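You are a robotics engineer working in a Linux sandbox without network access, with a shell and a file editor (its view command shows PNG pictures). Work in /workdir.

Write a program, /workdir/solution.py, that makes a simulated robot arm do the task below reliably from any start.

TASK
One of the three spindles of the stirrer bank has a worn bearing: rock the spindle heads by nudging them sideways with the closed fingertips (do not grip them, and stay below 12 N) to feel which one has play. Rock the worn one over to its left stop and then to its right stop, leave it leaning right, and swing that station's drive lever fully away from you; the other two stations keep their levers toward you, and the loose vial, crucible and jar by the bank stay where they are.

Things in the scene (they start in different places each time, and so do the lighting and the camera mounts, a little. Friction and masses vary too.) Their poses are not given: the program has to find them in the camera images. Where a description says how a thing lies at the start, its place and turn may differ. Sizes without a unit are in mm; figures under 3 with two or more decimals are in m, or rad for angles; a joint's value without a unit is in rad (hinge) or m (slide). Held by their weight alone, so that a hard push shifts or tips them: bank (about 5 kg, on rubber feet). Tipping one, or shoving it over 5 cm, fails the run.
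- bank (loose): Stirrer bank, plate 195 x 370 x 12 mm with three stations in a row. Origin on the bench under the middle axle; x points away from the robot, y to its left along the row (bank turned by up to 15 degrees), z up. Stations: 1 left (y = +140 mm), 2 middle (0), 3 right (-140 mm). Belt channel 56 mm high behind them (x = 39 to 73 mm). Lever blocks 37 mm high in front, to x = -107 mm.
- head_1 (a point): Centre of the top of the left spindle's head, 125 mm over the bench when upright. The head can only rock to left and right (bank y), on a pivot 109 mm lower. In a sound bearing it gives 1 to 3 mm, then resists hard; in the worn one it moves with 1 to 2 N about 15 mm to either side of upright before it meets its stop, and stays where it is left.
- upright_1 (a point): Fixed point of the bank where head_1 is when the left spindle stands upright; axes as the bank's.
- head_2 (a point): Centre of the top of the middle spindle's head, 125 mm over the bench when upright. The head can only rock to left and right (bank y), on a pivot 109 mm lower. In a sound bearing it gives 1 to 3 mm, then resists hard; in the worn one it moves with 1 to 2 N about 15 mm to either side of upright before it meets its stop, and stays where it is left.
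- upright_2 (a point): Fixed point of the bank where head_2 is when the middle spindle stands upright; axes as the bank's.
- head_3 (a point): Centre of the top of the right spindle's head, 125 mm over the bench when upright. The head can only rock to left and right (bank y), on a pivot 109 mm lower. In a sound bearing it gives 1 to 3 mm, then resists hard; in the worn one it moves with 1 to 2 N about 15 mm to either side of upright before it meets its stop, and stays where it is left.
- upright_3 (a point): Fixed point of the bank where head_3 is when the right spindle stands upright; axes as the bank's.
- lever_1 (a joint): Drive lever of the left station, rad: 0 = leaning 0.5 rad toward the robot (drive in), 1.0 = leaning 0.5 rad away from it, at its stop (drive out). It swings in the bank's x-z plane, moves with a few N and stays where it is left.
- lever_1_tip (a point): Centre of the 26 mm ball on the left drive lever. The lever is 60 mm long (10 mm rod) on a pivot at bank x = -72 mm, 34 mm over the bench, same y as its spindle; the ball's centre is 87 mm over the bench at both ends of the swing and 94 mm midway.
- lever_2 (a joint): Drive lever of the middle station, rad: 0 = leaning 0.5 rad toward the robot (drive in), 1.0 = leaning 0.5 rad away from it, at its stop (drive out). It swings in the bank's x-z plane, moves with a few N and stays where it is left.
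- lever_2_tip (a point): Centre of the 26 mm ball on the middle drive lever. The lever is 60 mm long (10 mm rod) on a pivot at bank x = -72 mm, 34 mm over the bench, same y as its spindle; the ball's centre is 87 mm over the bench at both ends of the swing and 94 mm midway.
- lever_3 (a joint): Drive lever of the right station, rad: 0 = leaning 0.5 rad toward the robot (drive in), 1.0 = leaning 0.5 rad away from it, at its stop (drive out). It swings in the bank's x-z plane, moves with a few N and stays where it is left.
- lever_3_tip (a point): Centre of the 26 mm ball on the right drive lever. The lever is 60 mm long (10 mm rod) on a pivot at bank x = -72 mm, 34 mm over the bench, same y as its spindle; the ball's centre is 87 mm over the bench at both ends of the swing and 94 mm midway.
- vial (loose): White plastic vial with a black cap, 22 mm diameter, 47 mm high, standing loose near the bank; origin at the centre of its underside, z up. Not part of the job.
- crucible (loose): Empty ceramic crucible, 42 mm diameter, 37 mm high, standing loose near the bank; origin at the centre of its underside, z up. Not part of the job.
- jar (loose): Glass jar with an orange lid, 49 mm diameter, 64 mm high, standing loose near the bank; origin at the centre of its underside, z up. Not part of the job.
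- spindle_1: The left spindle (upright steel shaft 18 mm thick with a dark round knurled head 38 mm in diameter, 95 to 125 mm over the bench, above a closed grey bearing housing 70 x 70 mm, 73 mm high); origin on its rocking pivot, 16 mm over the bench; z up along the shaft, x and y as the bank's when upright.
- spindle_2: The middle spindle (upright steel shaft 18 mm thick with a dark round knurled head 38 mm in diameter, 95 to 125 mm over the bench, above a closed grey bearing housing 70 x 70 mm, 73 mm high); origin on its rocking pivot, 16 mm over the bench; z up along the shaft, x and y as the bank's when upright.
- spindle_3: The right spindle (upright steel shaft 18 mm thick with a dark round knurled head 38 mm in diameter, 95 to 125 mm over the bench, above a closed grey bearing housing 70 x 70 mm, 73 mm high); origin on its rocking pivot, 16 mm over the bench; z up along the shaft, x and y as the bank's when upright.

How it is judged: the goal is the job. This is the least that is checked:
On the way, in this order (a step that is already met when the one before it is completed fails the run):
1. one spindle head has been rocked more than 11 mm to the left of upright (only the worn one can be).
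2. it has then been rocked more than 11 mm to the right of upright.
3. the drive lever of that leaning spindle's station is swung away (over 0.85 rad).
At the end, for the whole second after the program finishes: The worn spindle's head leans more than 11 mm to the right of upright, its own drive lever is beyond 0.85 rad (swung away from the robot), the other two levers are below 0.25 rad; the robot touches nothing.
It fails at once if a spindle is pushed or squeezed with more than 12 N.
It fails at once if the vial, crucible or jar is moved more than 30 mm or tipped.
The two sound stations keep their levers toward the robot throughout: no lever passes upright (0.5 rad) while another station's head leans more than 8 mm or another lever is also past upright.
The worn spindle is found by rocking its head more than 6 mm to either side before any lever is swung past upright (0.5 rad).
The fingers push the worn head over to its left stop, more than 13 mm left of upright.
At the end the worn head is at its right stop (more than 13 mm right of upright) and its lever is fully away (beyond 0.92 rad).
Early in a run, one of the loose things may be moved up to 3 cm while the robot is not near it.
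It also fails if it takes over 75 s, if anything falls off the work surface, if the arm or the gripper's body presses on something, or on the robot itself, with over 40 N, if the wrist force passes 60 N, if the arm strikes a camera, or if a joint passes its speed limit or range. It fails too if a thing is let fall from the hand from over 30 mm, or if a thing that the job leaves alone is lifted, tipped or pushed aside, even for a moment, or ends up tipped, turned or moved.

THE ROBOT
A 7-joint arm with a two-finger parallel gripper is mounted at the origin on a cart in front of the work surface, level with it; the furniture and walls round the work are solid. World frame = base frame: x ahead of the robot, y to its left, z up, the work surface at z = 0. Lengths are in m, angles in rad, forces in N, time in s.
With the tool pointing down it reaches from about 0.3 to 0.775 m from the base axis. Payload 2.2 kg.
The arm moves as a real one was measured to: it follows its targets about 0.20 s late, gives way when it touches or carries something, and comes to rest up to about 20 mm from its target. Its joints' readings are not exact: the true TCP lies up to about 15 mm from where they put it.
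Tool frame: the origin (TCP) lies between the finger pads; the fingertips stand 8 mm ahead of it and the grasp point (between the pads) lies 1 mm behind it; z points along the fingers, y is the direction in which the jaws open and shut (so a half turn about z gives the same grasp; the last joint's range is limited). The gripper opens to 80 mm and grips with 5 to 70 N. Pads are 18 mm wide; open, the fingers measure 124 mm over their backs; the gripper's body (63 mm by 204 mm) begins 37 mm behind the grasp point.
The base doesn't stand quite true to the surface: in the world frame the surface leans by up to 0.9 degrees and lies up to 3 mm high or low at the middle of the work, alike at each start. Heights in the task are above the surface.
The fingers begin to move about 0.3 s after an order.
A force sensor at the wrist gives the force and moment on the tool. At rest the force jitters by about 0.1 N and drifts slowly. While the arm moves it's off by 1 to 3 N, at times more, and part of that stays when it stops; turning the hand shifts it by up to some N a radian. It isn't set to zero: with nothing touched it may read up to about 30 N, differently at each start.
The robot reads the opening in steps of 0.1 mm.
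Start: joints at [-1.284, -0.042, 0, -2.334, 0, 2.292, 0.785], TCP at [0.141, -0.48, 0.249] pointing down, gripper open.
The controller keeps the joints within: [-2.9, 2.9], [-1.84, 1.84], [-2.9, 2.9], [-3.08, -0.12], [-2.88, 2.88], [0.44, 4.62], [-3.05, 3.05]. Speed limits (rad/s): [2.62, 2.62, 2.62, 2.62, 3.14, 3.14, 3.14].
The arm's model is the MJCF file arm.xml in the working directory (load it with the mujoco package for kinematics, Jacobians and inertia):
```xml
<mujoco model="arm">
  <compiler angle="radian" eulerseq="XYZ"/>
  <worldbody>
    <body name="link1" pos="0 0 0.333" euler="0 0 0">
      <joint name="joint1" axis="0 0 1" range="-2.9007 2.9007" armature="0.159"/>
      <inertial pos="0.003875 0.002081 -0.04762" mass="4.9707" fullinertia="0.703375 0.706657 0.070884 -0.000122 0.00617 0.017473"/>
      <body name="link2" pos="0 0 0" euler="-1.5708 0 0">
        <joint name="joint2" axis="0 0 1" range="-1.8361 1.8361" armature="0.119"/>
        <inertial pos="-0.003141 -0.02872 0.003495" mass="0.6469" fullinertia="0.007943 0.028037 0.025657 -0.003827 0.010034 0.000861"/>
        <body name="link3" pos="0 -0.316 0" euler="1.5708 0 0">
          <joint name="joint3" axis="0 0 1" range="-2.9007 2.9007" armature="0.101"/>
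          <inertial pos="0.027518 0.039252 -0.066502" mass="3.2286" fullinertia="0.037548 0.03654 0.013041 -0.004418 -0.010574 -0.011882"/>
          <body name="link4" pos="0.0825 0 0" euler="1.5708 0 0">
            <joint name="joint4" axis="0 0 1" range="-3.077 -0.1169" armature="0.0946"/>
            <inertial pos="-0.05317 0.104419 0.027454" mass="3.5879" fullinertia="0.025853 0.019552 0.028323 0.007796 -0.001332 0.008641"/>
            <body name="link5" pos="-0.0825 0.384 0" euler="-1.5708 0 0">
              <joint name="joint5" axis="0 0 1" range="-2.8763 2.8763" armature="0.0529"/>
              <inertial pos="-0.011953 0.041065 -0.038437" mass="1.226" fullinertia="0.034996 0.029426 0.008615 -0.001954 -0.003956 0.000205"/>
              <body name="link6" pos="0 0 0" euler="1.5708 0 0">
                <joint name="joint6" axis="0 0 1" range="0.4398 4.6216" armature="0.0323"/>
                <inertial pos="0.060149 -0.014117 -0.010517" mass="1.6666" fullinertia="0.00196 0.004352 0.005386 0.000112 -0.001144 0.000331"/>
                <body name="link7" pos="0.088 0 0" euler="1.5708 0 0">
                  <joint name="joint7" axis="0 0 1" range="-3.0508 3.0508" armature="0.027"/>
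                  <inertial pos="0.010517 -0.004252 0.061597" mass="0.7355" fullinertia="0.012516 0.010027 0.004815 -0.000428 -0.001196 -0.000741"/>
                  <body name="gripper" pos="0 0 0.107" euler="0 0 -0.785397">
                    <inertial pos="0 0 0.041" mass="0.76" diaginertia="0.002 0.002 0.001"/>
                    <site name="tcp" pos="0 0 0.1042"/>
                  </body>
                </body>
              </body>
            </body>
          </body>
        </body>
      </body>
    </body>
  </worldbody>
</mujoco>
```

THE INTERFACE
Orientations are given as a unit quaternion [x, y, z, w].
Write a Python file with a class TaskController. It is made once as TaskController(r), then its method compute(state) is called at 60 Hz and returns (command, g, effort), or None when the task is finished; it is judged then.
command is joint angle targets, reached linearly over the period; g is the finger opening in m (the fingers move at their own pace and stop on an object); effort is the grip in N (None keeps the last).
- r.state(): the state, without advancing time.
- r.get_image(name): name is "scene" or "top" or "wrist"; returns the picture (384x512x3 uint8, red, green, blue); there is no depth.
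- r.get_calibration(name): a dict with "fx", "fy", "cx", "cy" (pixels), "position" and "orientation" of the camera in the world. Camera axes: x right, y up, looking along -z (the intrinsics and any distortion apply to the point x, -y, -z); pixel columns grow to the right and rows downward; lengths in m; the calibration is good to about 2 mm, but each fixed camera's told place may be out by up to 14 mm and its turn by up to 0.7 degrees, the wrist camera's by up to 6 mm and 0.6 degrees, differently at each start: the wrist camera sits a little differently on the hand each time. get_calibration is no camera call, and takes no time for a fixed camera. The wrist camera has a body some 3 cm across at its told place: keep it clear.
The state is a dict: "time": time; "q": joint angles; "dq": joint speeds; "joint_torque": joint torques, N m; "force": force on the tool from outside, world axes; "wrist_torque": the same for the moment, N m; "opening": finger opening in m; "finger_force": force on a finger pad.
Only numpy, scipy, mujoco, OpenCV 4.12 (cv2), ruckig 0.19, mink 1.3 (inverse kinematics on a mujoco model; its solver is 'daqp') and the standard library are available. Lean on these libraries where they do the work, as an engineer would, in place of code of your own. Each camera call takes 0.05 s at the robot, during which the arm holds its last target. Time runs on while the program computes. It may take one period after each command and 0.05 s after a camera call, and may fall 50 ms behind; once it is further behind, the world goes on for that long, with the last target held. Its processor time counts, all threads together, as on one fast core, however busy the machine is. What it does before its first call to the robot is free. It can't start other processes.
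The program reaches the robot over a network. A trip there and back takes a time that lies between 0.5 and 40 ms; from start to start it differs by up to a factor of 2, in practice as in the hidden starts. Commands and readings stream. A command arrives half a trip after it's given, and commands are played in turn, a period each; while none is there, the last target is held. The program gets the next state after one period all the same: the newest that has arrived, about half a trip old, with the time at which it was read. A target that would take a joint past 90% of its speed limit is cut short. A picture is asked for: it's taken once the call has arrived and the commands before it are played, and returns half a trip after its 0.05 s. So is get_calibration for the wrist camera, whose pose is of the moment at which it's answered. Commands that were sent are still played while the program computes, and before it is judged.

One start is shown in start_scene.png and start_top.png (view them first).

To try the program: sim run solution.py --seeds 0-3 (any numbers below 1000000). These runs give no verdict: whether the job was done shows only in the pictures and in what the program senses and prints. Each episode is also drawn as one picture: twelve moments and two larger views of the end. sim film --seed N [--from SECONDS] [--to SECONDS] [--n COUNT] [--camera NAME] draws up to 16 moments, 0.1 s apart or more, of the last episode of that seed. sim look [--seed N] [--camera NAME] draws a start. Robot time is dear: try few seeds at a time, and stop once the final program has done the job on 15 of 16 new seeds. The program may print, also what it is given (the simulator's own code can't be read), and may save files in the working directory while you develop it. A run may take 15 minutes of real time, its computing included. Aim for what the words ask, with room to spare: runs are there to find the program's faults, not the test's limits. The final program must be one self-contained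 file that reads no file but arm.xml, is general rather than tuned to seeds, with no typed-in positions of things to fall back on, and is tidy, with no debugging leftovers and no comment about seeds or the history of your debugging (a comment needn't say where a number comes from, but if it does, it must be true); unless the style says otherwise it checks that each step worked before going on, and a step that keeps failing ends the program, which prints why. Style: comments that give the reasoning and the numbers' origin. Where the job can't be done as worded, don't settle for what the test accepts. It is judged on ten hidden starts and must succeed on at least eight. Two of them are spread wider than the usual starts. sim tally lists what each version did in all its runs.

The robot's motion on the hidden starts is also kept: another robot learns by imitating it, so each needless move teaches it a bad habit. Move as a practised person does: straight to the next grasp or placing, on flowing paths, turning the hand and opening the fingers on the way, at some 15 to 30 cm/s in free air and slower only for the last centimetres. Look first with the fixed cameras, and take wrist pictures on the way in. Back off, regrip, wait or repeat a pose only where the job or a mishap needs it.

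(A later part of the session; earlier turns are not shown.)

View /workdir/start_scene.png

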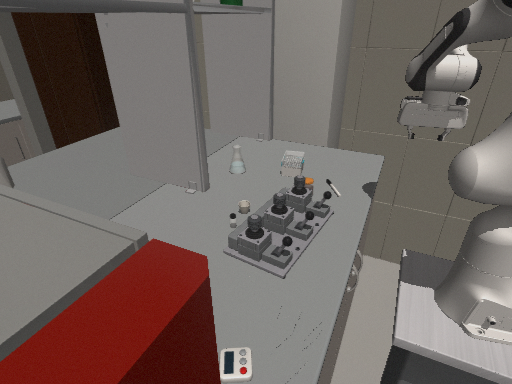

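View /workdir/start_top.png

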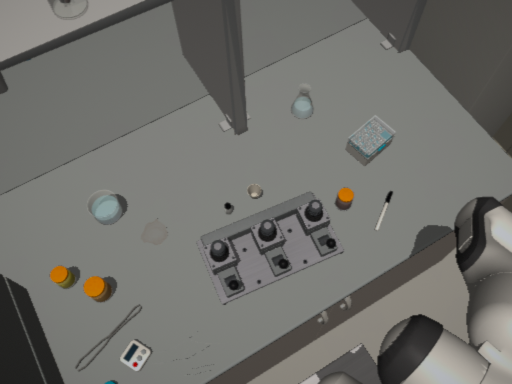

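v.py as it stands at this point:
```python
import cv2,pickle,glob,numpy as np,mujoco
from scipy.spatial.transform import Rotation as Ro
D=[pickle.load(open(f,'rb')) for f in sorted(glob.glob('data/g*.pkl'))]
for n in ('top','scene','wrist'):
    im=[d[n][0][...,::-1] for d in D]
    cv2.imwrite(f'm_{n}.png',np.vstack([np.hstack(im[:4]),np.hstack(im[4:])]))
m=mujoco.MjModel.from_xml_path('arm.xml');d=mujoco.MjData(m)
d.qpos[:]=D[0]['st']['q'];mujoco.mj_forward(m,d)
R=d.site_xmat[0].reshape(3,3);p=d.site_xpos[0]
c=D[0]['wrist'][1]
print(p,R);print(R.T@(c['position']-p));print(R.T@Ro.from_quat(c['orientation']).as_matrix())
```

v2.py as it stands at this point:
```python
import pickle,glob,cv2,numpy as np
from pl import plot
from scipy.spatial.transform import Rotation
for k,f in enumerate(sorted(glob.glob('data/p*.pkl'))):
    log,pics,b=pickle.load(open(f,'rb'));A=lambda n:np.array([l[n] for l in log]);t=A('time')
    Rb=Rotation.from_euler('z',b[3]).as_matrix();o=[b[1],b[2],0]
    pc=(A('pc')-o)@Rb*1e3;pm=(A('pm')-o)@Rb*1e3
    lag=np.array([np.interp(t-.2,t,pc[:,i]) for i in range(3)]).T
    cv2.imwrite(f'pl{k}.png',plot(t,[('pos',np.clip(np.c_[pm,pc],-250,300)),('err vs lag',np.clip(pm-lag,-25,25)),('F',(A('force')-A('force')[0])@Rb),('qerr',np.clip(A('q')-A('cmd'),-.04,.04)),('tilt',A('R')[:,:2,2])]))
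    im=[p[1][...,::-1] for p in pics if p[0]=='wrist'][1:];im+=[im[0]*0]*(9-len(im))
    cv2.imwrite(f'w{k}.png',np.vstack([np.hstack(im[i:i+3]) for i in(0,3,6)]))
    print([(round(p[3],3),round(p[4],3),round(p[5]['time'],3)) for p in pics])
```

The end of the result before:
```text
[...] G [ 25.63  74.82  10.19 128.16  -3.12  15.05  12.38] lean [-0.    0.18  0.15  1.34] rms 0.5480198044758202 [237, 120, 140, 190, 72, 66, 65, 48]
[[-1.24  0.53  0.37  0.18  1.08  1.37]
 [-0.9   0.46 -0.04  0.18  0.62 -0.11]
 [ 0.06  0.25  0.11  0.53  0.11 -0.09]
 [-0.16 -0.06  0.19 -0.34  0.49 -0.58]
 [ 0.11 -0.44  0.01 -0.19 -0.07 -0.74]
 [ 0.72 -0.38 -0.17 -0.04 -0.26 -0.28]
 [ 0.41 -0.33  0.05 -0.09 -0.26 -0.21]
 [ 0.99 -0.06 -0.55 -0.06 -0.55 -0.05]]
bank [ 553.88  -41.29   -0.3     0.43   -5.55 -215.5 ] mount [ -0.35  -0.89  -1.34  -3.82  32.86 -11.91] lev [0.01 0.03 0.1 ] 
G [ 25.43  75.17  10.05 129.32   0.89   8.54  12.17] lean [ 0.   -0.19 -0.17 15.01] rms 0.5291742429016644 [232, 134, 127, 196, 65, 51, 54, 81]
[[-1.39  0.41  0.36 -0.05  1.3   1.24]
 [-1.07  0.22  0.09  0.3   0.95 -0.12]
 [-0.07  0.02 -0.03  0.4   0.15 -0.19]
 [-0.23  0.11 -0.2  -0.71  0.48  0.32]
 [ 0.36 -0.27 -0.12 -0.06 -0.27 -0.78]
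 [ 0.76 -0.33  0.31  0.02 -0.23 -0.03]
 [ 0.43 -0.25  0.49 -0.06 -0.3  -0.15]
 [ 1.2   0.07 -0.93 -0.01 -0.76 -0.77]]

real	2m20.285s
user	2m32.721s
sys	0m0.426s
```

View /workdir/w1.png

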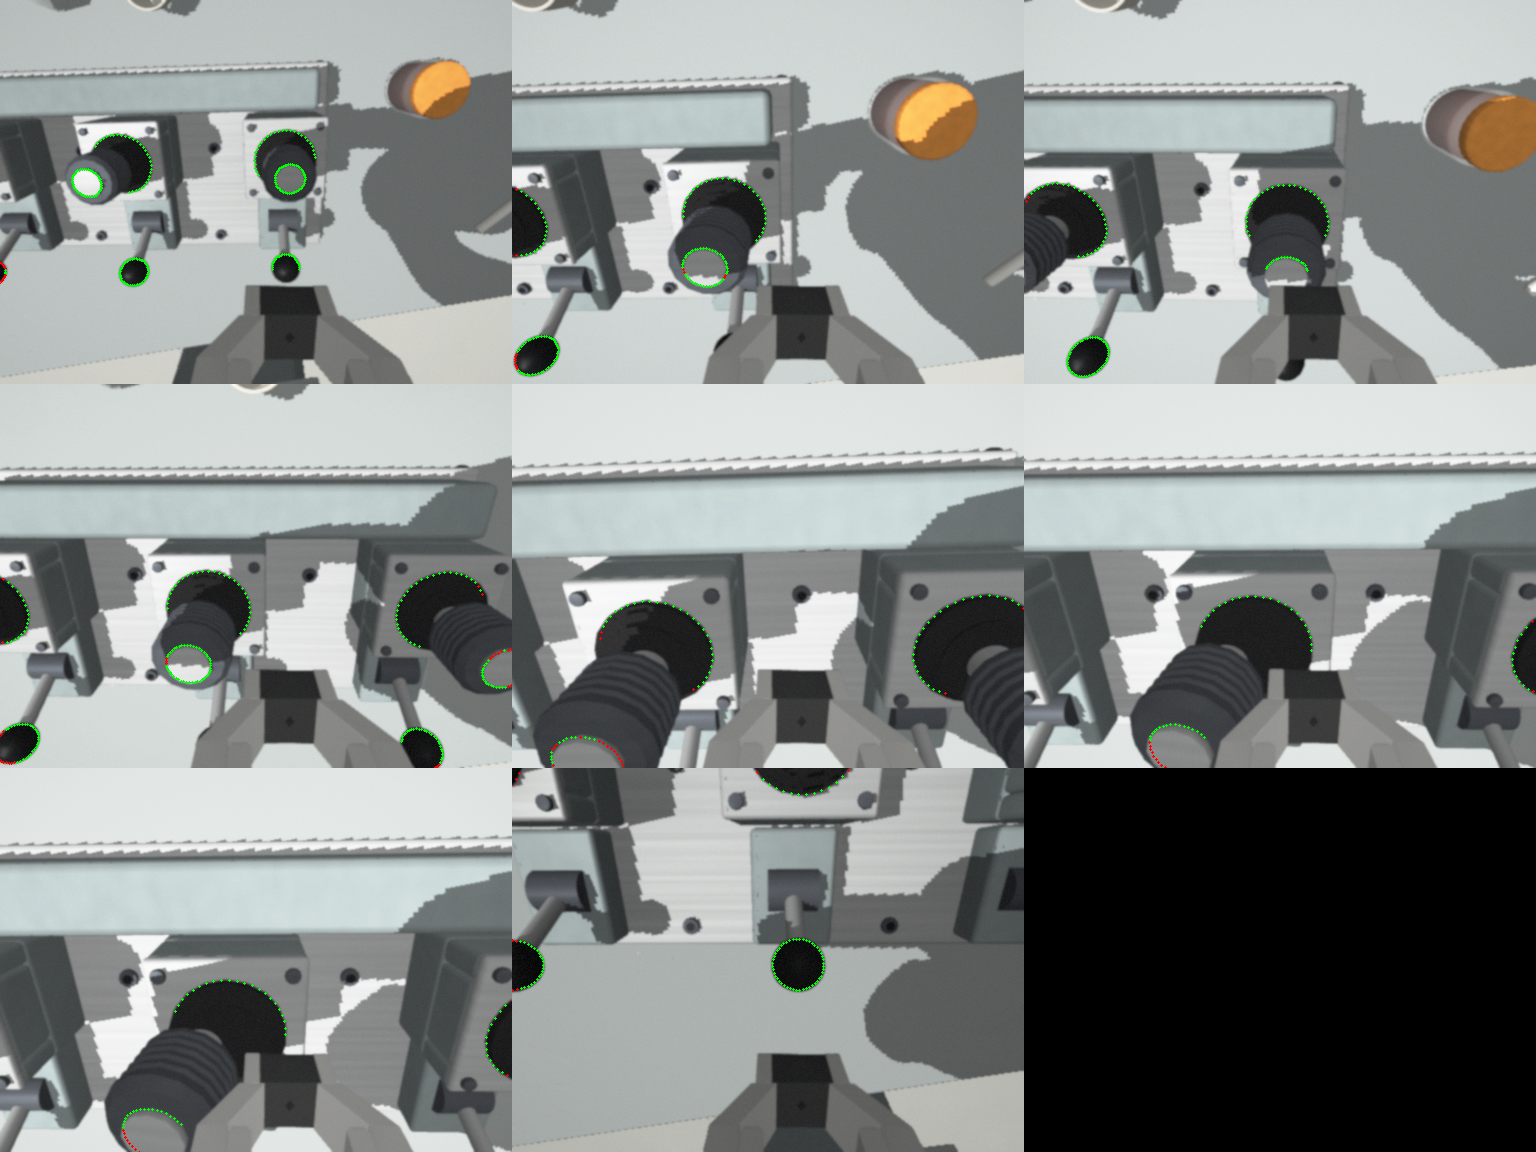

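```bash
cd /workdir; cat > solution.py <<'E'
"""Find the stirrer bank's worn spindle by feel, rock it left and right, and swing its lever away.

The fixed cameras place the bank to a few centimetres; wrist pictures taken on the way in bring
that down to a millimetre or two. Starting with the right station, the nearest to the arm's
start, the closed fingers push each head to the left until it resists. The test is thus already
the first half of the job: the head that gives way ends up on its left stop. The hand hops over
it, pushes it to its right stop, curves round behind its lever and pushes that away.

Units are m, rad, N and s. "Bank coordinates" are the task's: x away from the robot, y left, z up.
"""
from collections import deque

import cv2
import mink
import mujoco
import numpy as np
import ruckig
from scipy.interpolate import BSpline
from scipy.linalg import block_diag
from scipy.ndimage import gaussian_filter1d
from scipy.optimize import approx_fprime
from scipy.spatial.transform import Rotation

DT = 1 / 60
X, Y, Z = np.eye(3)
LEFT, RIGHT = 1, -1                      # directions along bank y
NAMES = ("left", "middle", "right")
TRIES = 3                                # a step that fails this often ends the program

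# The bank, from the task description.
STATION_Y = np.array([0.140, 0.0, -0.140])
PIVOT_Z, SPINDLE_LENGTH, HEAD_RADIUS = 0.016, 0.109, 0.019
LEVER_X, LEVER_Z, LEVER_LENGTH, BALL_RADIUS = -0.072, 0.034, 0.060, 0.013
# Two landmarks the description leaves out, measured in wrist pictures: the black boot that is
# fixed on each housing, and the light cap on each head.
BOOT_RADIUS, BOOT_Z = 0.026, 0.075
CAP_RADIUS, CAP_Z = 0.010, 0.1285

# Where the TCP goes. The fingertips are 8 mm below it and the gripper's body 38 mm above it.
ROCK_Z = 0.116         # tips 17 mm down the 30 mm head, body 29 mm above the head
HOP_Z = 0.165          # tips 32 mm above the heads, which leaves room for rounded corners
SWING_Z = 0.091        # pads level with the ball, whose centre runs between 87 and 94 mm
HEAD_TOUCH = 0.038     # TCP to head axis when a finger's back touches the head (measured)
BALL_TOUCH = BALL_RADIUS + 0.009         # the pads are 18 mm wide
RUN_UP = 0.010         # gap at which a push begins: several times the error of sight and tracking

# What counts as done.
WORN_PLAY = 0.008      # about midway between a sound head's 1 to 3 mm and the worn one's 15 mm
AT_STOP = 0.013        # the stops are at about 15 mm
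LEVER_AWAY = 0.94      # the stop is at 1.0; a picture gives the angle to a few hundredths


class Failure(Exception):
    """A step cannot be done; the message says why."""


class Bump(Failure):
    """The hand came down on something."""


def unit(v):
    return v / np.linalg.norm(v, axis=-1, keepdims=True)


def turn(yaw):
    c, s = np.cos(yaw), np.sin(yaw)
    return np.array([[c, -s, 0], [s, c, 0], [0, 0, 1]])


def ball_centre(station, angle):
    """A lever's ball in bank coordinates; the lever is upright at an angle of 0.5."""
    return np.stack([LEVER_X + LEVER_LENGTH * np.sin(angle - 0.5), STATION_Y[station],
                     LEVER_Z + LEVER_LENGTH * np.cos(angle - 0.5)], axis=-1)


# ------------------------------------------------------------------------------------ seeing

class Picture:
    """A grey image and its pinhole camera, posed in the world (or in the tool frame)."""

    def __init__(self, image, calibration, position, rotation):
        grey = cv2.cvtColor(image, cv2.COLOR_RGB2GRAY).astype(np.float32)
        # Edges are judged by brightness ratios, which are alike in light and in shadow. The
        # offset keeps the noise of black areas from counting as contrast.
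        self.grey = cv2.GaussianBlur(grey, (0, 0), 0.7) + 20
        self.log = np.log(self.grey)
        c = calibration
        self.lens = np.array([[c["fx"], 0, c["cx"]], [0, c["fy"], c["cy"]], [0, 0, 1]]) * [1, -1, -1]
        self.position, self.rotation = position, rotation

    def project(self, points):
        h = (points - self.position) @ self.rotation @ self.lens.T
        return h[..., :2] / np.maximum(h[..., 2:], 1e-3)

    def contains(self, pixels, margin=4):
        return np.all((pixels > margin) & (pixels < np.array(self.grey.shape[::-1]) - margin), axis=-1)

    def dark_discs(self, corner, cell, size, height, radius):
        """Map of a horizontal plane: how much darker a disc is, at each cell, than its surround."""
        plane = np.column_stack([cell * X, cell * Y, np.r_[corner, height] - self.position])
        plan = cv2.warpPerspective(self.log, self.lens @ self.rotation.T @ plane, size,
                                   flags=cv2.INTER_LINEAR | cv2.WARP_INVERSE_MAP,
                                   borderMode=cv2.BORDER_REPLICATE)
        n = int((radius + 0.011) / cell)
        r = np.hypot(*np.mgrid[-n:n + 1, -n:n + 1]) * cell
        disc, surround = r < radius - 0.002, (r > radius + 0.003) & (r < radius + 0.011)
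        return cv2.filter2D(plan, -1, surround / surround.sum() - disc / disc.sum())

    def profiles(self, image, pixels, normals, steps):
        at = (pixels[:, None] + steps[..., None] * normals[:, None]).astype(np.float32)
        return cv2.remap(image, at[..., 0], at[..., 1], cv2.INTER_LINEAR,
                         borderMode=cv2.BORDER_REPLICATE)

    def edge_score(self, pixels, normals):
        """Per outline point, 0 to 1: does the picture step from dark to light along its normal?"""
        dark, light = self.profiles(self.log, pixels, normals, np.array([-2.5, 2.5])).T
        return np.clip((light - dark) / 0.4, 0, 1) * self.contains(pixels)

    def edge_offsets(self, pixels, normals, reach):
        """Distance along each normal to the strongest dark-to-light step, and whether there is one."""
        steps = np.arange(-reach - 1, reach + 1.1, 0.5)
        profile = self.profiles(self.log, pixels, normals, steps)
        rise = profile[:, 4:] - profile[:, :-4]
        best = steps[2:-2][rise.argmax(axis=1)]
        found = (rise.max(axis=1) > 0.15) & (abs(best) < reach) & self.contains(pixels)
        # The logarithm pulls an edge toward its dark side, so centre it on the plain brightness.
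        near = best[:, None] + np.arange(-2, 2.6, 0.5)
        slope = np.diff(self.profiles(self.grey, pixels, normals, near)).clip(1e-3) ** 2
        return ((near[:, 1:] - 0.25) * slope).sum(axis=1) / slope.sum(axis=1), found


def fit_outline(picture, outline, start, covariance, reaches):
    """Fit a model's outline to the picture's edges, held by a Gaussian prior round `start`.

    outline(x) gives pixels, their dark-to-light normals and which of them are unhidden. Returns
    the estimate, its covariance, and which points are in view and which of those lie on an edge.
    """
    prior, x = np.linalg.inv(covariance), start.copy()
    for reach in reaches:
        pixels, normals, unhidden = outline(x)
        offsets, found = picture.edge_offsets(pixels, normals, reach)
        used = found & unhidden
        jacobian = approx_fprime(x, lambda v: (outline(v)[0] * normals).sum(axis=1), 1e-6)
        step = np.zeros_like(x)
        for _ in range(5):
            # Cauchy weights drop the edges of shadows. Neighbouring points err together, so each
            # counts as good to 2 px although the scatter is about 0.5 px.
            miss = offsets - jacobian @ step
            weighted = jacobian.T * used / (1 + (3 * miss / reach) ** 2) / 2.0 ** 2
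            information = prior + weighted @ jacobian
            step = np.linalg.solve(information, weighted @ offsets + prior @ (start - x))
        x = x + step
    return x, np.linalg.inv(information), unhidden & picture.contains(pixels), used & (abs(miss) < 1.5)


def search_bank(picture, centre, span, yaws, stations):
    """Best (score, x, y, yaw), within `span` of `centre`, for these stations' balls and boots."""
    cell, border = 0.003, 70             # the border, in cells, holds the farthest landmark
    n = int(2 * span / cell) + 1
    corner, size = centre - span - border * cell, (n + 2 * border,) * 2
    balls = picture.dark_discs(corner, cell, size, ball_centre(0, 0.0)[2], BALL_RADIUS)
    boots = picture.dark_discs(corner, cell, size, BOOT_Z + 0.005, BOOT_RADIUS)
    marks = [(balls, ball_centre(s, 0.05)) for s in stations] + [(boots, STATION_Y[s] * Y) for s in stations]
    results = []
    for yaw in yaws:
        layers = []
        for response, place in marks:
            i, j = border + np.round((turn(yaw) @ place)[:2] / cell).astype(int)
            layers.append(response[j:j + n, i:i + n])
        # Adding the weakest landmark keeps one very dark thing from standing in for the whole set.
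        _, score, _, at = cv2.minMaxLoc(np.mean(layers, axis=0) + np.min(layers, axis=0))
        results.append((score, *(centre - span + cell * np.array(at)), yaw))
    return max(results)


def pad_outline():
    """Points and outward directions on the outline of the closed black pads, in the tool frame.

    The sizes were measured in wrist pictures: the tip edge, the rear edge of the pads' upper
    face, and the seams with the grey fingers down the front and along the upper face.
    """
    edges = [((7.3, -8, 8), (7.3, 8, 8), X), ((-9, -6, -8.7), (-9, 6, -8.7), -X)]
    for side in (1, -1):
        edges += [((7.6, 9.6 * side, 5), (8.7, 9.4 * side, -6), side * Y),
                  ((7, 8.2 * side, -8.7), (-7, 8.2 * side, -8.7), side * Y)]
    return (np.vstack([np.linspace(a, b, 12) for a, b, _ in edges]) / 1000,
            np.repeat([outward for *_, outward in edges], 12, axis=0))


def mount_shift(picture):
    """How far the wrist camera sits from its told place, or None if the pads aren't made out.

    The picture is posed in the tool frame, where the closed pads have a known place.
    """
    points, outward = pad_outline()
    normals = unit(picture.project(points + 1e-3 * outward) - picture.project(points))

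    def outline(shift):
        return picture.project(points - shift), normals, np.ones(len(points), bool)

    grid = np.arange(-0.008, 0.0081, 0.001)          # the mount may be out by 6 mm
    shifts = np.stack(np.meshgrid(grid, grid, 0.0), axis=-1).reshape(-1, 1, 3)
    scores = picture.edge_score(picture.project(points - shifts).reshape(-1, 2),
                                np.tile(normals, (len(shifts), 1)))
    start = shifts[scores.reshape(len(shifts), -1).sum(axis=1).argmax(), 0]
    shift, _, _, matched = fit_outline(picture, outline, start, np.eye(3) * 0.004 ** 2, (6, 3, 2))
    return shift if matched.mean() > 0.7 else None


class Bank:
    """Running estimate of the bank, in the frame in which the joint readings place the hand.

    Working in that frame cancels the readings' position error. Their error in the hand's attitude
    (some 2 degrees in wrist pictures) would skew what the camera sees, so it is estimated too.
    """
    PLACE, YAW, ATTITUDE, LEAN, LEVER = slice(0, 3), 3, slice(4, 7), 7, 10     # layout of self.x
    BOOT, CAP, BALL = range(3)
    ANGLES = np.linspace(0, 2 * np.pi, 36, endpoint=False)[:, None]

    def __init__(self, x, y, yaw):
        # The heads start upright and the levers between 0 and about 0.1.
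        self.x = np.r_[x, y, 0, yaw, np.zeros(6), np.full(3, 0.05)]
        self.covariance = np.diag(np.r_[[0.012] * 3, 0.03, [0.02] * 3, [0.001] * 3, [0.04] * 3] ** 2)

    @property
    def yaw(self):
        return self.x[self.YAW]

    def lean(self, station):
        return self.x[self.LEAN + station]

    def lever(self, station):
        return self.x[self.LEVER + station]

    def to_world(self, points):
        return np.asarray(points) @ turn(self.yaw).T + self.x[self.PLACE]

    def from_world(self, points):
        return (points - self.x[self.PLACE]) @ turn(self.yaw)

    def outline(self, x, picture, tcp):
        """Outlines of the boots, caps and balls for the estimate x, as fit_outline wants them."""
        skew = cv2.Rodrigues(x[self.ATTITUDE])[0]
        rotation, origin = skew @ turn(x[self.YAW]), tcp + skew @ (x[self.PLACE] - tcp)
        eye = (picture.position - origin) @ rotation
        pivots = STATION_Y[:, None] * Y + PIVOT_Z * Z
        shafts = unit(Z + x[self.LEAN:self.LEVER, None] / SPINDLE_LENGTH * Y)
        balls = ball_centre(np.arange(3), x[self.LEVER:])
        centres = np.array([pivots + (BOOT_Z - PIVOT_Z) * Z, pivots + (CAP_Z - PIVOT_Z) * shafts, balls])
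        axes = np.array([[Z] * 3, shafts, unit(eye - balls)])[:, :, None]
        across = unit(np.cross(axes, X))
        spokes = np.cos(self.ANGLES) * across + np.sin(self.ANGLES) * np.cross(axes, across)
        points = centres[:, :, None] + np.reshape([BOOT_RADIUS, CAP_RADIUS, BALL_RADIUS], (3, 1, 1, 1)) * spokes
        pixels = picture.project(points @ rotation.T + origin)
        tangents = np.roll(pixels, -1, axis=2) - np.roll(pixels, 1, axis=2)
        normals = unit(tangents[..., ::-1] * [-1, 1] + 1e-9)
        normals[self.CAP] *= -1                      # the cap alone is lighter than its surround

        # A head hides what lies behind its lower rim, its middle or its top.
        unhidden = np.ones(points.shape[:3], bool)
        for height in (0.095, 0.110, 0.125):
            crossing = points + (eye - points) * (height - points[..., 2:]) / (eye[2] - points[..., 2:])
            middle = (pivots + (height - PIVOT_Z) * shafts)[:, None]
            unhidden &= np.linalg.norm(crossing - middle, axis=-1) > HEAD_RADIUS + 0.002
        unhidden[self.CAP] = True
        # The closed fingers hide a wedge that starts 18 px above the TCP's place in the picture.
        u, v = np.moveaxis(pixels - picture.project(tcp), -1, 0)
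        unhidden &= (v < -33) | (abs(u) > 50 + 1.1 * np.maximum(v + 3, 0))
        return pixels.reshape(-1, 2), normals.reshape(-1, 2), unhidden.ravel()

    def update(self, picture, tcp, station, moved=None):
        """Refine the estimate from a wrist picture; True if it shows this station clearly.

        `moved` is Bank.CAP or Bank.BALL if that part of the station may have been pushed since
        the last picture. It is then sought over its whole travel, whatever the fingers felt.
        """
        def outline(x):
            return self.outline(x, picture, tcp)

        def part(values, kind):
            return values.reshape(3, 3, -1)[kind, station]

        def score(index, value, kind):
            x = start.copy()
            x[index] = value
            pixels, normals, unhidden = outline(x)
            return part(picture.edge_score(pixels, normals) * unhidden, kind).sum()

        # The readings' error changes a little as the arm moves on.
        start = self.x.copy()
        covariance = self.covariance + block_diag(np.eye(3) * 0.002 ** 2, np.eye(4) * 0.002 ** 2, np.zeros((6, 6)))
        if moved is not None:
            # Settle the bank's place first: the search below is only a few pixels wide.
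            index, values = {self.CAP: (self.LEAN + station, np.linspace(-0.02, 0.02, 27)),
                             self.BALL: (self.LEVER + station, np.linspace(0, 1.04, 27))}[moved]
            others = np.ones((3, 3, len(self.ANGLES)), bool)
            others[moved, station] = False

            def without_moved(x):
                pixels, normals, unhidden = outline(x)
                return pixels, normals, unhidden & others.ravel()

            start = fit_outline(picture, without_moved, start, covariance, (12, 5))[0]
            start[index] = max(values, key=lambda value: score(index, value, moved))
            covariance[index, :] = covariance[:, index] = 0
            covariance[index, index] = (4 * (values[1] - values[0])) ** 2
        reaches = (12, 7, 4, 2) if moved is None else (5, 3, 2)
        x, covariance, in_view, matched = fit_outline(picture, outline, start, covariance, reaches)
        for kind in (self.BOOT, self.CAP if moved is None else moved):
            if part(matched, kind).sum() < max(6, 0.5 * part(in_view, kind).sum()):
                return False
        self.x, self.covariance = x, covariance
        return True


# ------------------------------------------------------------------------------------ moving

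class Arm:
    """Makes the downward-pointing hand follow a Cartesian reference, and reads its senses."""

    # The arm's springs and friction, fitted to a log of its motion. Uncompensated they let the TCP
    # sag and stick by about 6 mm and cut corners, too much for hopping round a 38 mm head.
    JOINT_SPRING = np.diag([69, 42, 53, 20, 35, 39, 8])        # N m / rad
    TOOL_SPRING = np.diag([310] * 3 + [8.4] * 3)               # N / m, N m / rad
    FRICTION = np.array([0.9, 1.1, 0.7, 0.75, 0.4, 0.9, 0.25])  # N m
    SAG = np.array([0, 1.9, 0, -1.4, 0, -0.45, 0])             # N m
    # Of the arm's lag, one part is damping, which leading the target undoes; the rest is dead time.
    LEAD, DELAY = 0.13, 0.11

    def __init__(self, model, state):
        self.model, self.data = model, mujoco.MjData(model)
        self.configuration = mink.Configuration(model, state["q"])
        self.reach_task = mink.FrameTask("tcp", "site", position_cost=1, orientation_cost=1)
        self.elbow_task = mink.PostureTask(model, cost=1e-2)
        self.point, rotation = self.pose(state["q"])           # the reference
        self.velocity = np.zeros(3)
        self.yaw_goal = np.arctan2(rotation[1, 0], rotation[0, 0])
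        self.yaw_motion = (self.yaw_goal, 0.0, 0.0)
        self.boost = np.zeros(7)
        self.trim = np.zeros(3)
        self.references = deque([self.point], maxlen=round(self.DELAY / DT) + 1)
        self.forces, self.track = deque(maxlen=45), deque(maxlen=7)
        self.sense(state)

    def pose(self, q):
        self.data.qpos[:] = q
        mujoco.mj_kinematics(self.model, self.data)
        site = self.data.site("tcp")
        return site.xpos.copy(), site.xmat.reshape(3, 3).copy()

    def sense(self, state):
        self.state = state
        self.tcp = self.pose(state["q"])[0]
        self.track.append(self.tcp)
        self.forces.append(np.array(state["force"]))

    def force(self):
        return np.mean(list(self.forces)[-3:], axis=0)

    def free_force(self):
        """The sensor's reading with nothing touched: the median of the last 0.75 s in free air."""
        return np.median(self.forces, axis=0)

    def speed_along(self, direction):
        return (self.track[-1] - self.track[0]) @ direction / (DT * (self.track.maxlen - 1))

    @staticmethod
    def profile(start, goal, limits):
        """Jerk-limited move of one coordinate from (place, speed, acceleration) to (place, speed)."""
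        request, trajectory = ruckig.InputParameter(1), ruckig.Trajectory(1)
        request.current_position, request.current_velocity, request.current_acceleration = ([v] for v in start)
        request.target_position, request.target_velocity = ([v] for v in goal)
        request.max_velocity, request.max_acceleration, request.max_jerk = ([v] for v in limits)
        ruckig.Ruckig(1).calculate(request, trajectory)
        return trajectory

    def step(self, point, touching=False):
        """Joint targets that take the reference to `point` in one period, turning on the way."""
        self.velocity, self.point = (point - self.point) / DT, point
        swing = self.profile(self.yaw_motion, (self.yaw_goal, 0), (1.1, 2.5, 15))
        self.yaw_motion = tuple(v[0] for v in swing.at_time(DT))
        # What the model misses is trimmed out, but not in contact, where that would build up force.
        self.references.append(point)
        if not touching:
            self.trim = np.clip(self.trim + 2.0 * DT * (self.references[0] - self.tcp), -0.015, 0.015)

        down = mink.SO3.from_rpy_radians(np.pi, 0, self.yaw_motion[0])
        self.reach_task.set_target(mink.SE3.from_rotation_and_translation(down, point + self.trim))
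        before = self.configuration.q
        self.elbow_task.set_target(before * [1, 1, 0, 1, 1, 1, 1])      # keeps the elbow upright
        dq = mink.solve_ik(self.configuration, [self.reach_task, self.elbow_task], DT, "daqp", 1e-6)
        self.configuration.integrate_inplace(dq, DT)

        jacobian = self.configuration.get_frame_jacobian("tcp", "site")
        spring = self.JOINT_SPRING + jacobian.T @ self.TOOL_SPRING @ jacobian
        boost = self.LEAD * dq + np.linalg.solve(spring, self.FRICTION * np.tanh(dq / 0.02) - self.SAG)
        self.boost += 0.4 * (boost - self.boost)     # smoothed, as friction flips at every reversal
        return self.configuration.q + self.boost

    def glide(self, corners, speed, end_speed=0.0):
        """Follow a curve that rounds off the corners and ends on the last, without stopping first."""
        start_speed = np.linalg.norm(self.velocity)
        lead_in = [self.point + 0.15 * self.velocity] if start_speed > 0.02 else []
        polygon = np.array([self.point, *lead_in, *corners])
        degree = min(2, len(polygon) - 1)
        knots = np.r_[[0] * degree, np.linspace(0, 1, len(polygon) - degree + 1), [1] * degree]
        curve = BSpline(knots, polygon, degree)(np.linspace(0, 1, 300))
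        pieces = np.diff(curve, axis=0)
        lengths = np.linalg.norm(pieces, axis=1) + 1e-9
        # Bends count as longer than they are, which keeps their acceleration to about 0.8 m/s^2.
        curvature = np.linalg.norm(np.gradient(pieces / lengths[:, None], axis=0), axis=1) / lengths
        stretch = gaussian_filter1d(np.maximum(1, speed * np.sqrt(curvature / 0.8)), 12)
        along = np.r_[0, np.cumsum(lengths * stretch)]
        timing = self.profile((0, start_speed * stretch[0], 0), (along[-1], end_speed * stretch[-1]),
                              (speed, 0.7, 6))
        ticks = max(1, round(timing.duration / DT))
        for tick in range(1, ticks + 1):
            distance = timing.at_time(timing.duration * tick / ticks)[0][0]
            yield self.step(np.array([np.interp(distance, along, c) for c in curve.T]))
            # Landing on something shows as an upward force well above the sensor's 1 to 3 N error.
            if self.velocity[2] < 0 and self.force()[2] - self.free_force()[2] > 6:
                raise Bump("the fingers came down on something")

    def push(self, direction, pace, travel, firm, limit):
        """Push until something resists with `firm` and holds the hand still; False if nothing does.

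        pace(tcp) is the speed wanted. The arm is a spring of about 0.55 N/mm, so at 25 mm/s the
        force grows by only 1.5 N during its dead time. `limit` on the whole force is a backstop.
        """
        zero, start = self.free_force(), self.tcp
        speed = max(self.velocity @ direction, 0)
        for _ in range(round(6 / DT)):
            force = self.force() - zero
            resistance = -force @ direction
            stopped = resistance > firm and self.speed_along(direction) < 0.006
            if stopped or np.linalg.norm(force) > limit:
                self.velocity = np.zeros(3)
                return True
            if (self.tcp - start) @ direction > travel:
                break
            wanted = pace(self.tcp) * np.interp(resistance, [0.6 * firm, firm], [1, 0.5])
            speed += np.clip(wanted - speed, -0.3 * DT, 0.3 * DT)
            yield self.step(self.point + speed * DT * direction, touching=True)
        self.velocity = np.zeros(3)
        return False

    def wait(self, seconds):
        for _ in range(round(seconds / DT)):
            yield self.step(self.point, touching=True)


# ----------------------------------------------------------------------------------- the job

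class TaskController:
    PUSH_SPEED = 0.028     # meeting a hard stop at this speed adds about 3 N
    LEVER_SPEED = 0.07

    def __init__(self, r):
        model = mujoco.MjModel.from_xml_path("arm.xml")
        self.robot = r
        self.arm = Arm(model, r.state())
        self.bank = None
        self.script = self.run()

    def compute(self, state):
        self.arm.sense(state)
        try:
            command = next(self.script, None)
        except Failure as failure:
            print(f"Giving up: {failure}.")
            return None
        # The fingers shut on the way to the bank and stay shut.
        return None if command is None else (command, 0.0, 20.0)

    def run(self):
        self.read_mount()
        self.survey()
        yield from self.come_in()
        worn = yield from self.find_worn()
        yield from self.rock_to_stop(worn, RIGHT)
        yield from self.swing_lever(worn)
        print(f"Done: the {NAMES[worn]} spindle is worn. It leans {-1000 * self.bank.lean(worn):.1f} mm "
              f"to the right and its lever is at {self.bank.lever(worn):.2f} rad.")

    # Looking

    def read_mount(self):
        """Note the wrist camera's told pose on the hand, while the arm is still at rest."""
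        self.lens = self.robot.get_calibration("wrist")
        tcp, hand = self.arm.pose(self.arm.state["q"])
        self.mount_place = (self.lens["position"] - tcp) @ hand
        self.mount_turn = hand.T @ Rotation.from_quat(self.lens["orientation"]).as_matrix()
        self.mount_checked = False

    def survey(self):
        """Place the bank roughly, anywhere in the arm's reach ahead and turned up to 30 degrees."""
        for camera in ("top", "scene") * TRIES:      # the top camera has the clearer view
            told = self.robot.get_calibration(camera)
            picture = Picture(self.robot.get_image(camera), told, np.array(told["position"]),
                              Rotation.from_quat(told["orientation"]).as_matrix())
            score, *pose = search_bank(picture, np.array([0.58, 0.0]), 0.28,
                                       np.radians(np.arange(-30, 31, 2)), range(3))
            if score > 0.7:
                self.bank = Bank(*pose)
                self.arm.yaw_goal = self.bank.yaw
                return
        raise Failure("neither fixed camera shows the bank")

    def wrist_picture(self):
        """A wrist picture, posed for the moment of exposure, and the TCP at that moment."""
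        before = self.robot.state()
        image = self.robot.get_image("wrist")
        after = self.robot.state()
        # The exposure is at the start of the call's 0.05 s.
        share = np.clip(1 - 0.05 / max(after["time"] - before["time"], 1e-3), 0, 1)
        tcp, hand = self.arm.pose(before["q"] + share * (after["q"] - before["q"]))
        if not self.mount_checked and after["opening"] < 0.001:
            shift = mount_shift(Picture(image, self.lens, self.mount_place, self.mount_turn))
            if shift is not None:
                self.mount_place, self.mount_checked = self.mount_place + shift, True
        return Picture(image, self.lens, tcp + hand @ self.mount_place, hand @ self.mount_turn), tcp

    def look(self, station, moved=None):
        seen = self.bank.update(*self.wrist_picture(), station, moved)
        self.arm.yaw_goal = self.bank.yaw
        return seen

    def first_look(self, station):
        """Find the station afresh: the fixed cameras err by 3 cm and the bank may move 3 cm more."""
        picture, tcp = self.wrist_picture()
        _, *pose = search_bank(picture, self.bank.x[:2], 0.066,
                               self.bank.yaw + np.radians([-3, 0, 3]), [station])
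        bank = Bank(*pose)
        if not bank.update(picture, tcp, station):
            return False
        self.bank, self.arm.yaw_goal = bank, bank.yaw
        return True

    # Moving about the bank

    def glide(self, corners, speed, end_speed=0.0):
        yield from self.arm.glide(self.bank.to_world(corners), speed, end_speed)

    def here(self):
        return self.bank.from_world(self.arm.tcp)

    def come_in(self):
        """Fly in to just above the right head's right side, with two wrist pictures on the way."""
        station = 2
        y = STATION_Y[station]
        for _ in range(TRIES):
            # From here the station's boot and ball are both in view, clear of the fingers.
            yield from self.glide([(-0.13, y - 0.035, 0.25), (-0.07, y - 0.035, 0.235)], 0.3, 0.13)
            if self.first_look(station):
                side = y - HEAD_TOUCH - RUN_UP - 0.015
                yield from self.glide([(0, side, 0.195), (0, side, HOP_Z)], 0.2, 0.1)
                if self.look(station):
                    return
            yield from self.glide([(-0.2, y - 0.1, 0.28)], 0.2)
            self.survey()
        raise Failure("the wrist camera cannot make out the right station")

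    def lift_off(self, pushed):
        """Corners that take the fingers back off what they pushed in that direction, and up."""
        back = self.here() - 0.009 * pushed
        return [back + 0.008 * Z, (back[0], back[1], HOP_Z)]

    # Working the spindles

    def nudge(self, station, way, departure, firm):
        """Hop to a head's side and push it `way` until it resists; return how far it then leans.

        The result is None if the push went wrong. The fingers' travel gives the lean, and a
        picture must agree: fingers that slid past the head would also seem to have met play.
        """
        y = STATION_Y[station]
        start = y + self.bank.lean(station) - way * (HEAD_TOUCH + RUN_UP)
        side = start - way * 0.012
        over = [(0, side, HOP_Z)] if departure else []
        try:
            yield from self.glide([*departure, *over, (0, side, ROCK_Z), (0, start, ROCK_Z)],
                                  0.22, self.PUSH_SPEED)
        except Bump as bump:
            print(f"At the {NAMES[station]} head {bump}.")
            return None
        # The push may go 10 mm past where the worn head's stop should be.
        travel = way * (y - self.here()[1]) - HEAD_TOUCH + 0.025
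        resisted = yield from self.arm.push(way * turn(self.bank.yaw) @ Y, lambda tcp: self.PUSH_SPEED,
                                            travel, firm, limit=9)
        seen = self.look(station, Bank.CAP)
        felt = way * (self.here()[1] - y) + HEAD_TOUCH
        lean = way * self.bank.lean(station)
        print(f"The {NAMES[station]} head, pushed {'left' if way == LEFT else 'right'}: felt at "
              f"{1000 * felt:.1f} mm, " + (f"seen at {1000 * lean:.1f} mm." if seen else "not seen."))
        if not resisted or (seen and abs(felt - lean) > 0.006):
            return None
        if not seen:
            self.bank.x[Bank.LEAN + station] = lean = way * felt
        return max(felt, way * self.bank.lean(station))

    def rock(self, station, way, departure, accept):
        """Nudge a head until the lean it reaches passes `accept`; return that lean."""
        for attempt in range(TRIES):
            # 4 N is twice what moves the worn head; a repeat presses a little harder.
            lean = yield from self.nudge(station, way, departure, firm=5.5 if attempt else 4.0)
            if lean is not None and accept(lean):
                return lean
            clear = STATION_Y[station] - way * 0.065
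            yield from self.glide([*self.lift_off(way * Y), (0, clear, HOP_Z + 0.01)], 0.15)
            self.look(station, Bank.CAP)
            departure = []
        raise Failure(f"the {NAMES[station]} head could not be pushed until it resisted properly")

    def find_worn(self):
        """Push the heads left, right one first, until one gives way; that one is left on its stop."""
        departure = []
        for station in (2, 1, 0, 1, 2):              # back along the row if none had play
            lean = yield from self.rock(station, LEFT, departure,
                                        lambda lean: not WORN_PLAY < lean < AT_STOP)
            if lean >= AT_STOP:
                return station
            departure = self.lift_off(Y)
        raise Failure("none of the spindles has play")

    def rock_to_stop(self, station, way):
        yield from self.rock(station, way, self.lift_off(-way * Y), lambda lean: lean >= AT_STOP)

    # Working the lever

    def swing_lever(self, station):
        """Curve round from the head to behind the ball, push it to its stop, rise and check."""
        y = STATION_Y[station]
        end = ball_centre(station, 1.0)[0] - BALL_TOUCH

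        def pace(tcp):
            return np.interp(end - self.bank.from_world(tcp)[0], [0.008, 0.025],
                             [self.PUSH_SPEED, self.LEVER_SPEED])

        # Leave the head sideways, then pass the ball with the fingertips some 25 mm above it.
        departure = [self.here() + (0, 0.012, 0.004), (-0.04, y + 0.035, 0.135)]
        for attempt in range(TRIES):
            start = ball_centre(station, self.bank.lever(station))[0] - BALL_TOUCH - RUN_UP
            behind = start - 0.015
            try:
                yield from self.glide([*departure, (behind, y, 0.14), (behind, y, SWING_Z), (start, y, SWING_Z)],
                                      0.22, self.LEVER_SPEED)
                # The lever moves with a few N; 9 N marks its stop and is far from shifting 5 kg.
                yield from self.arm.push(turn(self.bank.yaw) @ X, pace, end + 0.008 - self.here()[0],
                                         firm=9 + 3 * attempt, limit=20)
            except Bump as bump:
                print(f"At the {NAMES[station]} lever {bump}.")
            felt_short = end - self.here()[0]
            yield from self.glide([self.here() + (-0.018, 0, 0.008), (end - 0.018, y, 0.175)], 0.2)
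            seen = self.look(station, Bank.BALL)
            print(f"The {NAMES[station]} lever stopped {1000 * felt_short:.1f} mm short of the expected place, "
                  + (f"seen at {self.bank.lever(station):.2f} rad." if seen else "not seen."))
            if not seen and abs(felt_short) < 0.004:
                self.bank.x[Bank.LEVER + station] = 1 - felt_short / LEVER_LENGTH
            if self.bank.lever(station) > LEVER_AWAY:
                return
            departure = []
        raise Failure(f"the {NAMES[station]} lever does not reach its stop")
E
cat > t_vis.py <<'E'
import pickle,glob,time,mujoco
from solution import *
np.set_printoptions(precision=1,suppress=True,linewidth=170)
m=mujoco.MjModel.from_xml_path('arm.xml')
def P(im,c):return Picture(im,c,c['position'],Rotation.from_quat(c['orientation']).as_matrix())
for f in sorted(glob.glob('data/g*.pkl')):
    d=pickle.load(open(f,'rb'))
    for n in('top','scene'):
        t=time.process_time();print(np.array(search_bank(P(*d[n]),np.array([.58,0]),.28,np.radians(np.arange(-30,31,2)),range(3)))*1e3,round(time.process_time()-t,3),end=' ')
    print()
for f in sorted(glob.glob('data/p*.pkl')):
    log,pics,b=pickle.load(open(f,'rb'));W=[p for p in pics if p[0]=='wrist'];arm=Arm(m,W[0][5])
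    tcp,hand=arm.pose(W[0][5]['q']);c=W[0][2];mp=(c['position']-tcp)@hand;mt=hand.T@Rotation.from_quat(c['orientation']).as_matrix()
    sh=[mount_shift(Picture(w[1],c,mp,mt)) for w in W[1:]];print([None if s is None else s*1e3 for s in sh]);mp=mp+sh[0]
    for j,w in enumerate(W[1:8]):
        t=time.process_time()
        tcp,hand=arm.pose(w[5]['q']);pic=Picture(w[1],c,tcp+hand@mp,hand@mt)
        if j==0:
            r=search_bank(pic,np.array(b[1:3]),.066,b[3]+np.radians([-3,0,3]),[2]);print(np.array(r)*1e3);bank=Bank(*r[1:])
        if j in(2,3,4):continue
        ok=bank.update(pic,tcp,2 if j<3 else 1,Bank.CAP if j>4 else None);print(j,ok,bank.x*1e3,bank.from_world(tcp)*1e3,round(time.process_time()-t,3))
E
python t_vis.py
```

```text
[1339.4  567.   -40.  -209.4] 0.074 [1279.   540.    -4.  -174.5] 0.085 
[1414.4  564.    53.   244.3] 0.059 [1740.3  576.    53.   244.3] 0.058 
[1484.1  582.    23.  -244.3] 0.062 [1151.1  564.    26.  -244.3] 0.062 
[1529.7  579.    -4.    34.9] 0.062 [1807.8  582.    17.    34.9] 0.061 
[1090.4  540.  -103.   -69.8] 0.064 [1291.2  552.   -94.   -69.8] 0.065 
[1608.7  660.   -28.  -139.6] 0.064 [1855.8  678.   -25.  -104.7] 0.064 
[1576.1  585.    17.  -209.4] 0.062 [1331.6  600.    17.  -174.5] 0.062 
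[1729.1  672.     2.  -139.6] 0.061 [1293.9  648.    14.  -139.6] 0.061 
[array([-0.6, -0.5,  1.6]), array([-0.7, -0.5,  1.7]), array([-0.7, -0.5,  1.7]), array([-0.9, -0.5,  1.9]), array([-0.9, -0.5,  1.9]), array([-0.9, -0.5,  1.9]), array([-0.9, -0.5,  1.9]), array([-0.9, -0.5,  1.9])]
[1369.3  575.    -5.    87.3]
0 True [578.2  -3.1   3.5  62.2 -15.6  -8.  -12.4   0.    0.4   0.2  50.   43.3  18.5] [ -26.  -139.4  239.8] 0.101
1 True [578.1  -2.9   4.4  61.6 -17.2  -6.2  -9.7   0.    0.4   0.2  50.   47.2  10.4] [  -8.5 -189.5  159.4] 0.088
5 True [585.4  -0.5   3.8  39.7 -19.6  -3.1  16.6   0.    1.1  -0.   50.   53.6  16.9] [ -6.3 -37.9 104.9] 0.157
6 True [585.4  -0.6   4.   40.7 -21.1  -1.1  17.4   0.    0.6  -0.1  50.   56.   20.6] [ -6.5 -38.8 104.7] 0.147
[array([ 4.3, -0.6, -1. ]), array([ 4.4, -0.7, -1.1]), array([ 4.3, -0.6, -1.1]), array([ 4.4, -0.6, -1.2]), array([ 4.5, -0.7, -1.2]), array([ 4.6, -0.7, -1.3]), array([ 4.5, -0.7, -1.3]), array([ 4.3, -0.6, -1. ])]
[1853.3  557.   -53.  -209.4]
0 True [ 553.4  -49.3    1.5 -202.9  -16.3  -16.3    4.5    0.     0.7    0.5   50.    31.3   66.7] [ -15.4 -128.1  241.8] 0.103
1 True [ 554.1  -47.3    2.3 -200.1  -21.5  -12.2    3.     0.     0.6    0.4   50.    32.6   74. ] [   2.  -179.9  161.7] 0.093
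5 False [ 554.1  -47.3    2.3 -200.1  -21.5  -12.2    3.     0.     0.6    0.4   50.    32.6   74. ] [  4.3 -20.2 108. ] 0.153
6 True [ 559.   -45.8    2.6 -212.5  -25.7   -8.3   19.9    0.    15.1    0.    50.    38.    81.9] [  0.2 -23.7 107.7] 0.152
```

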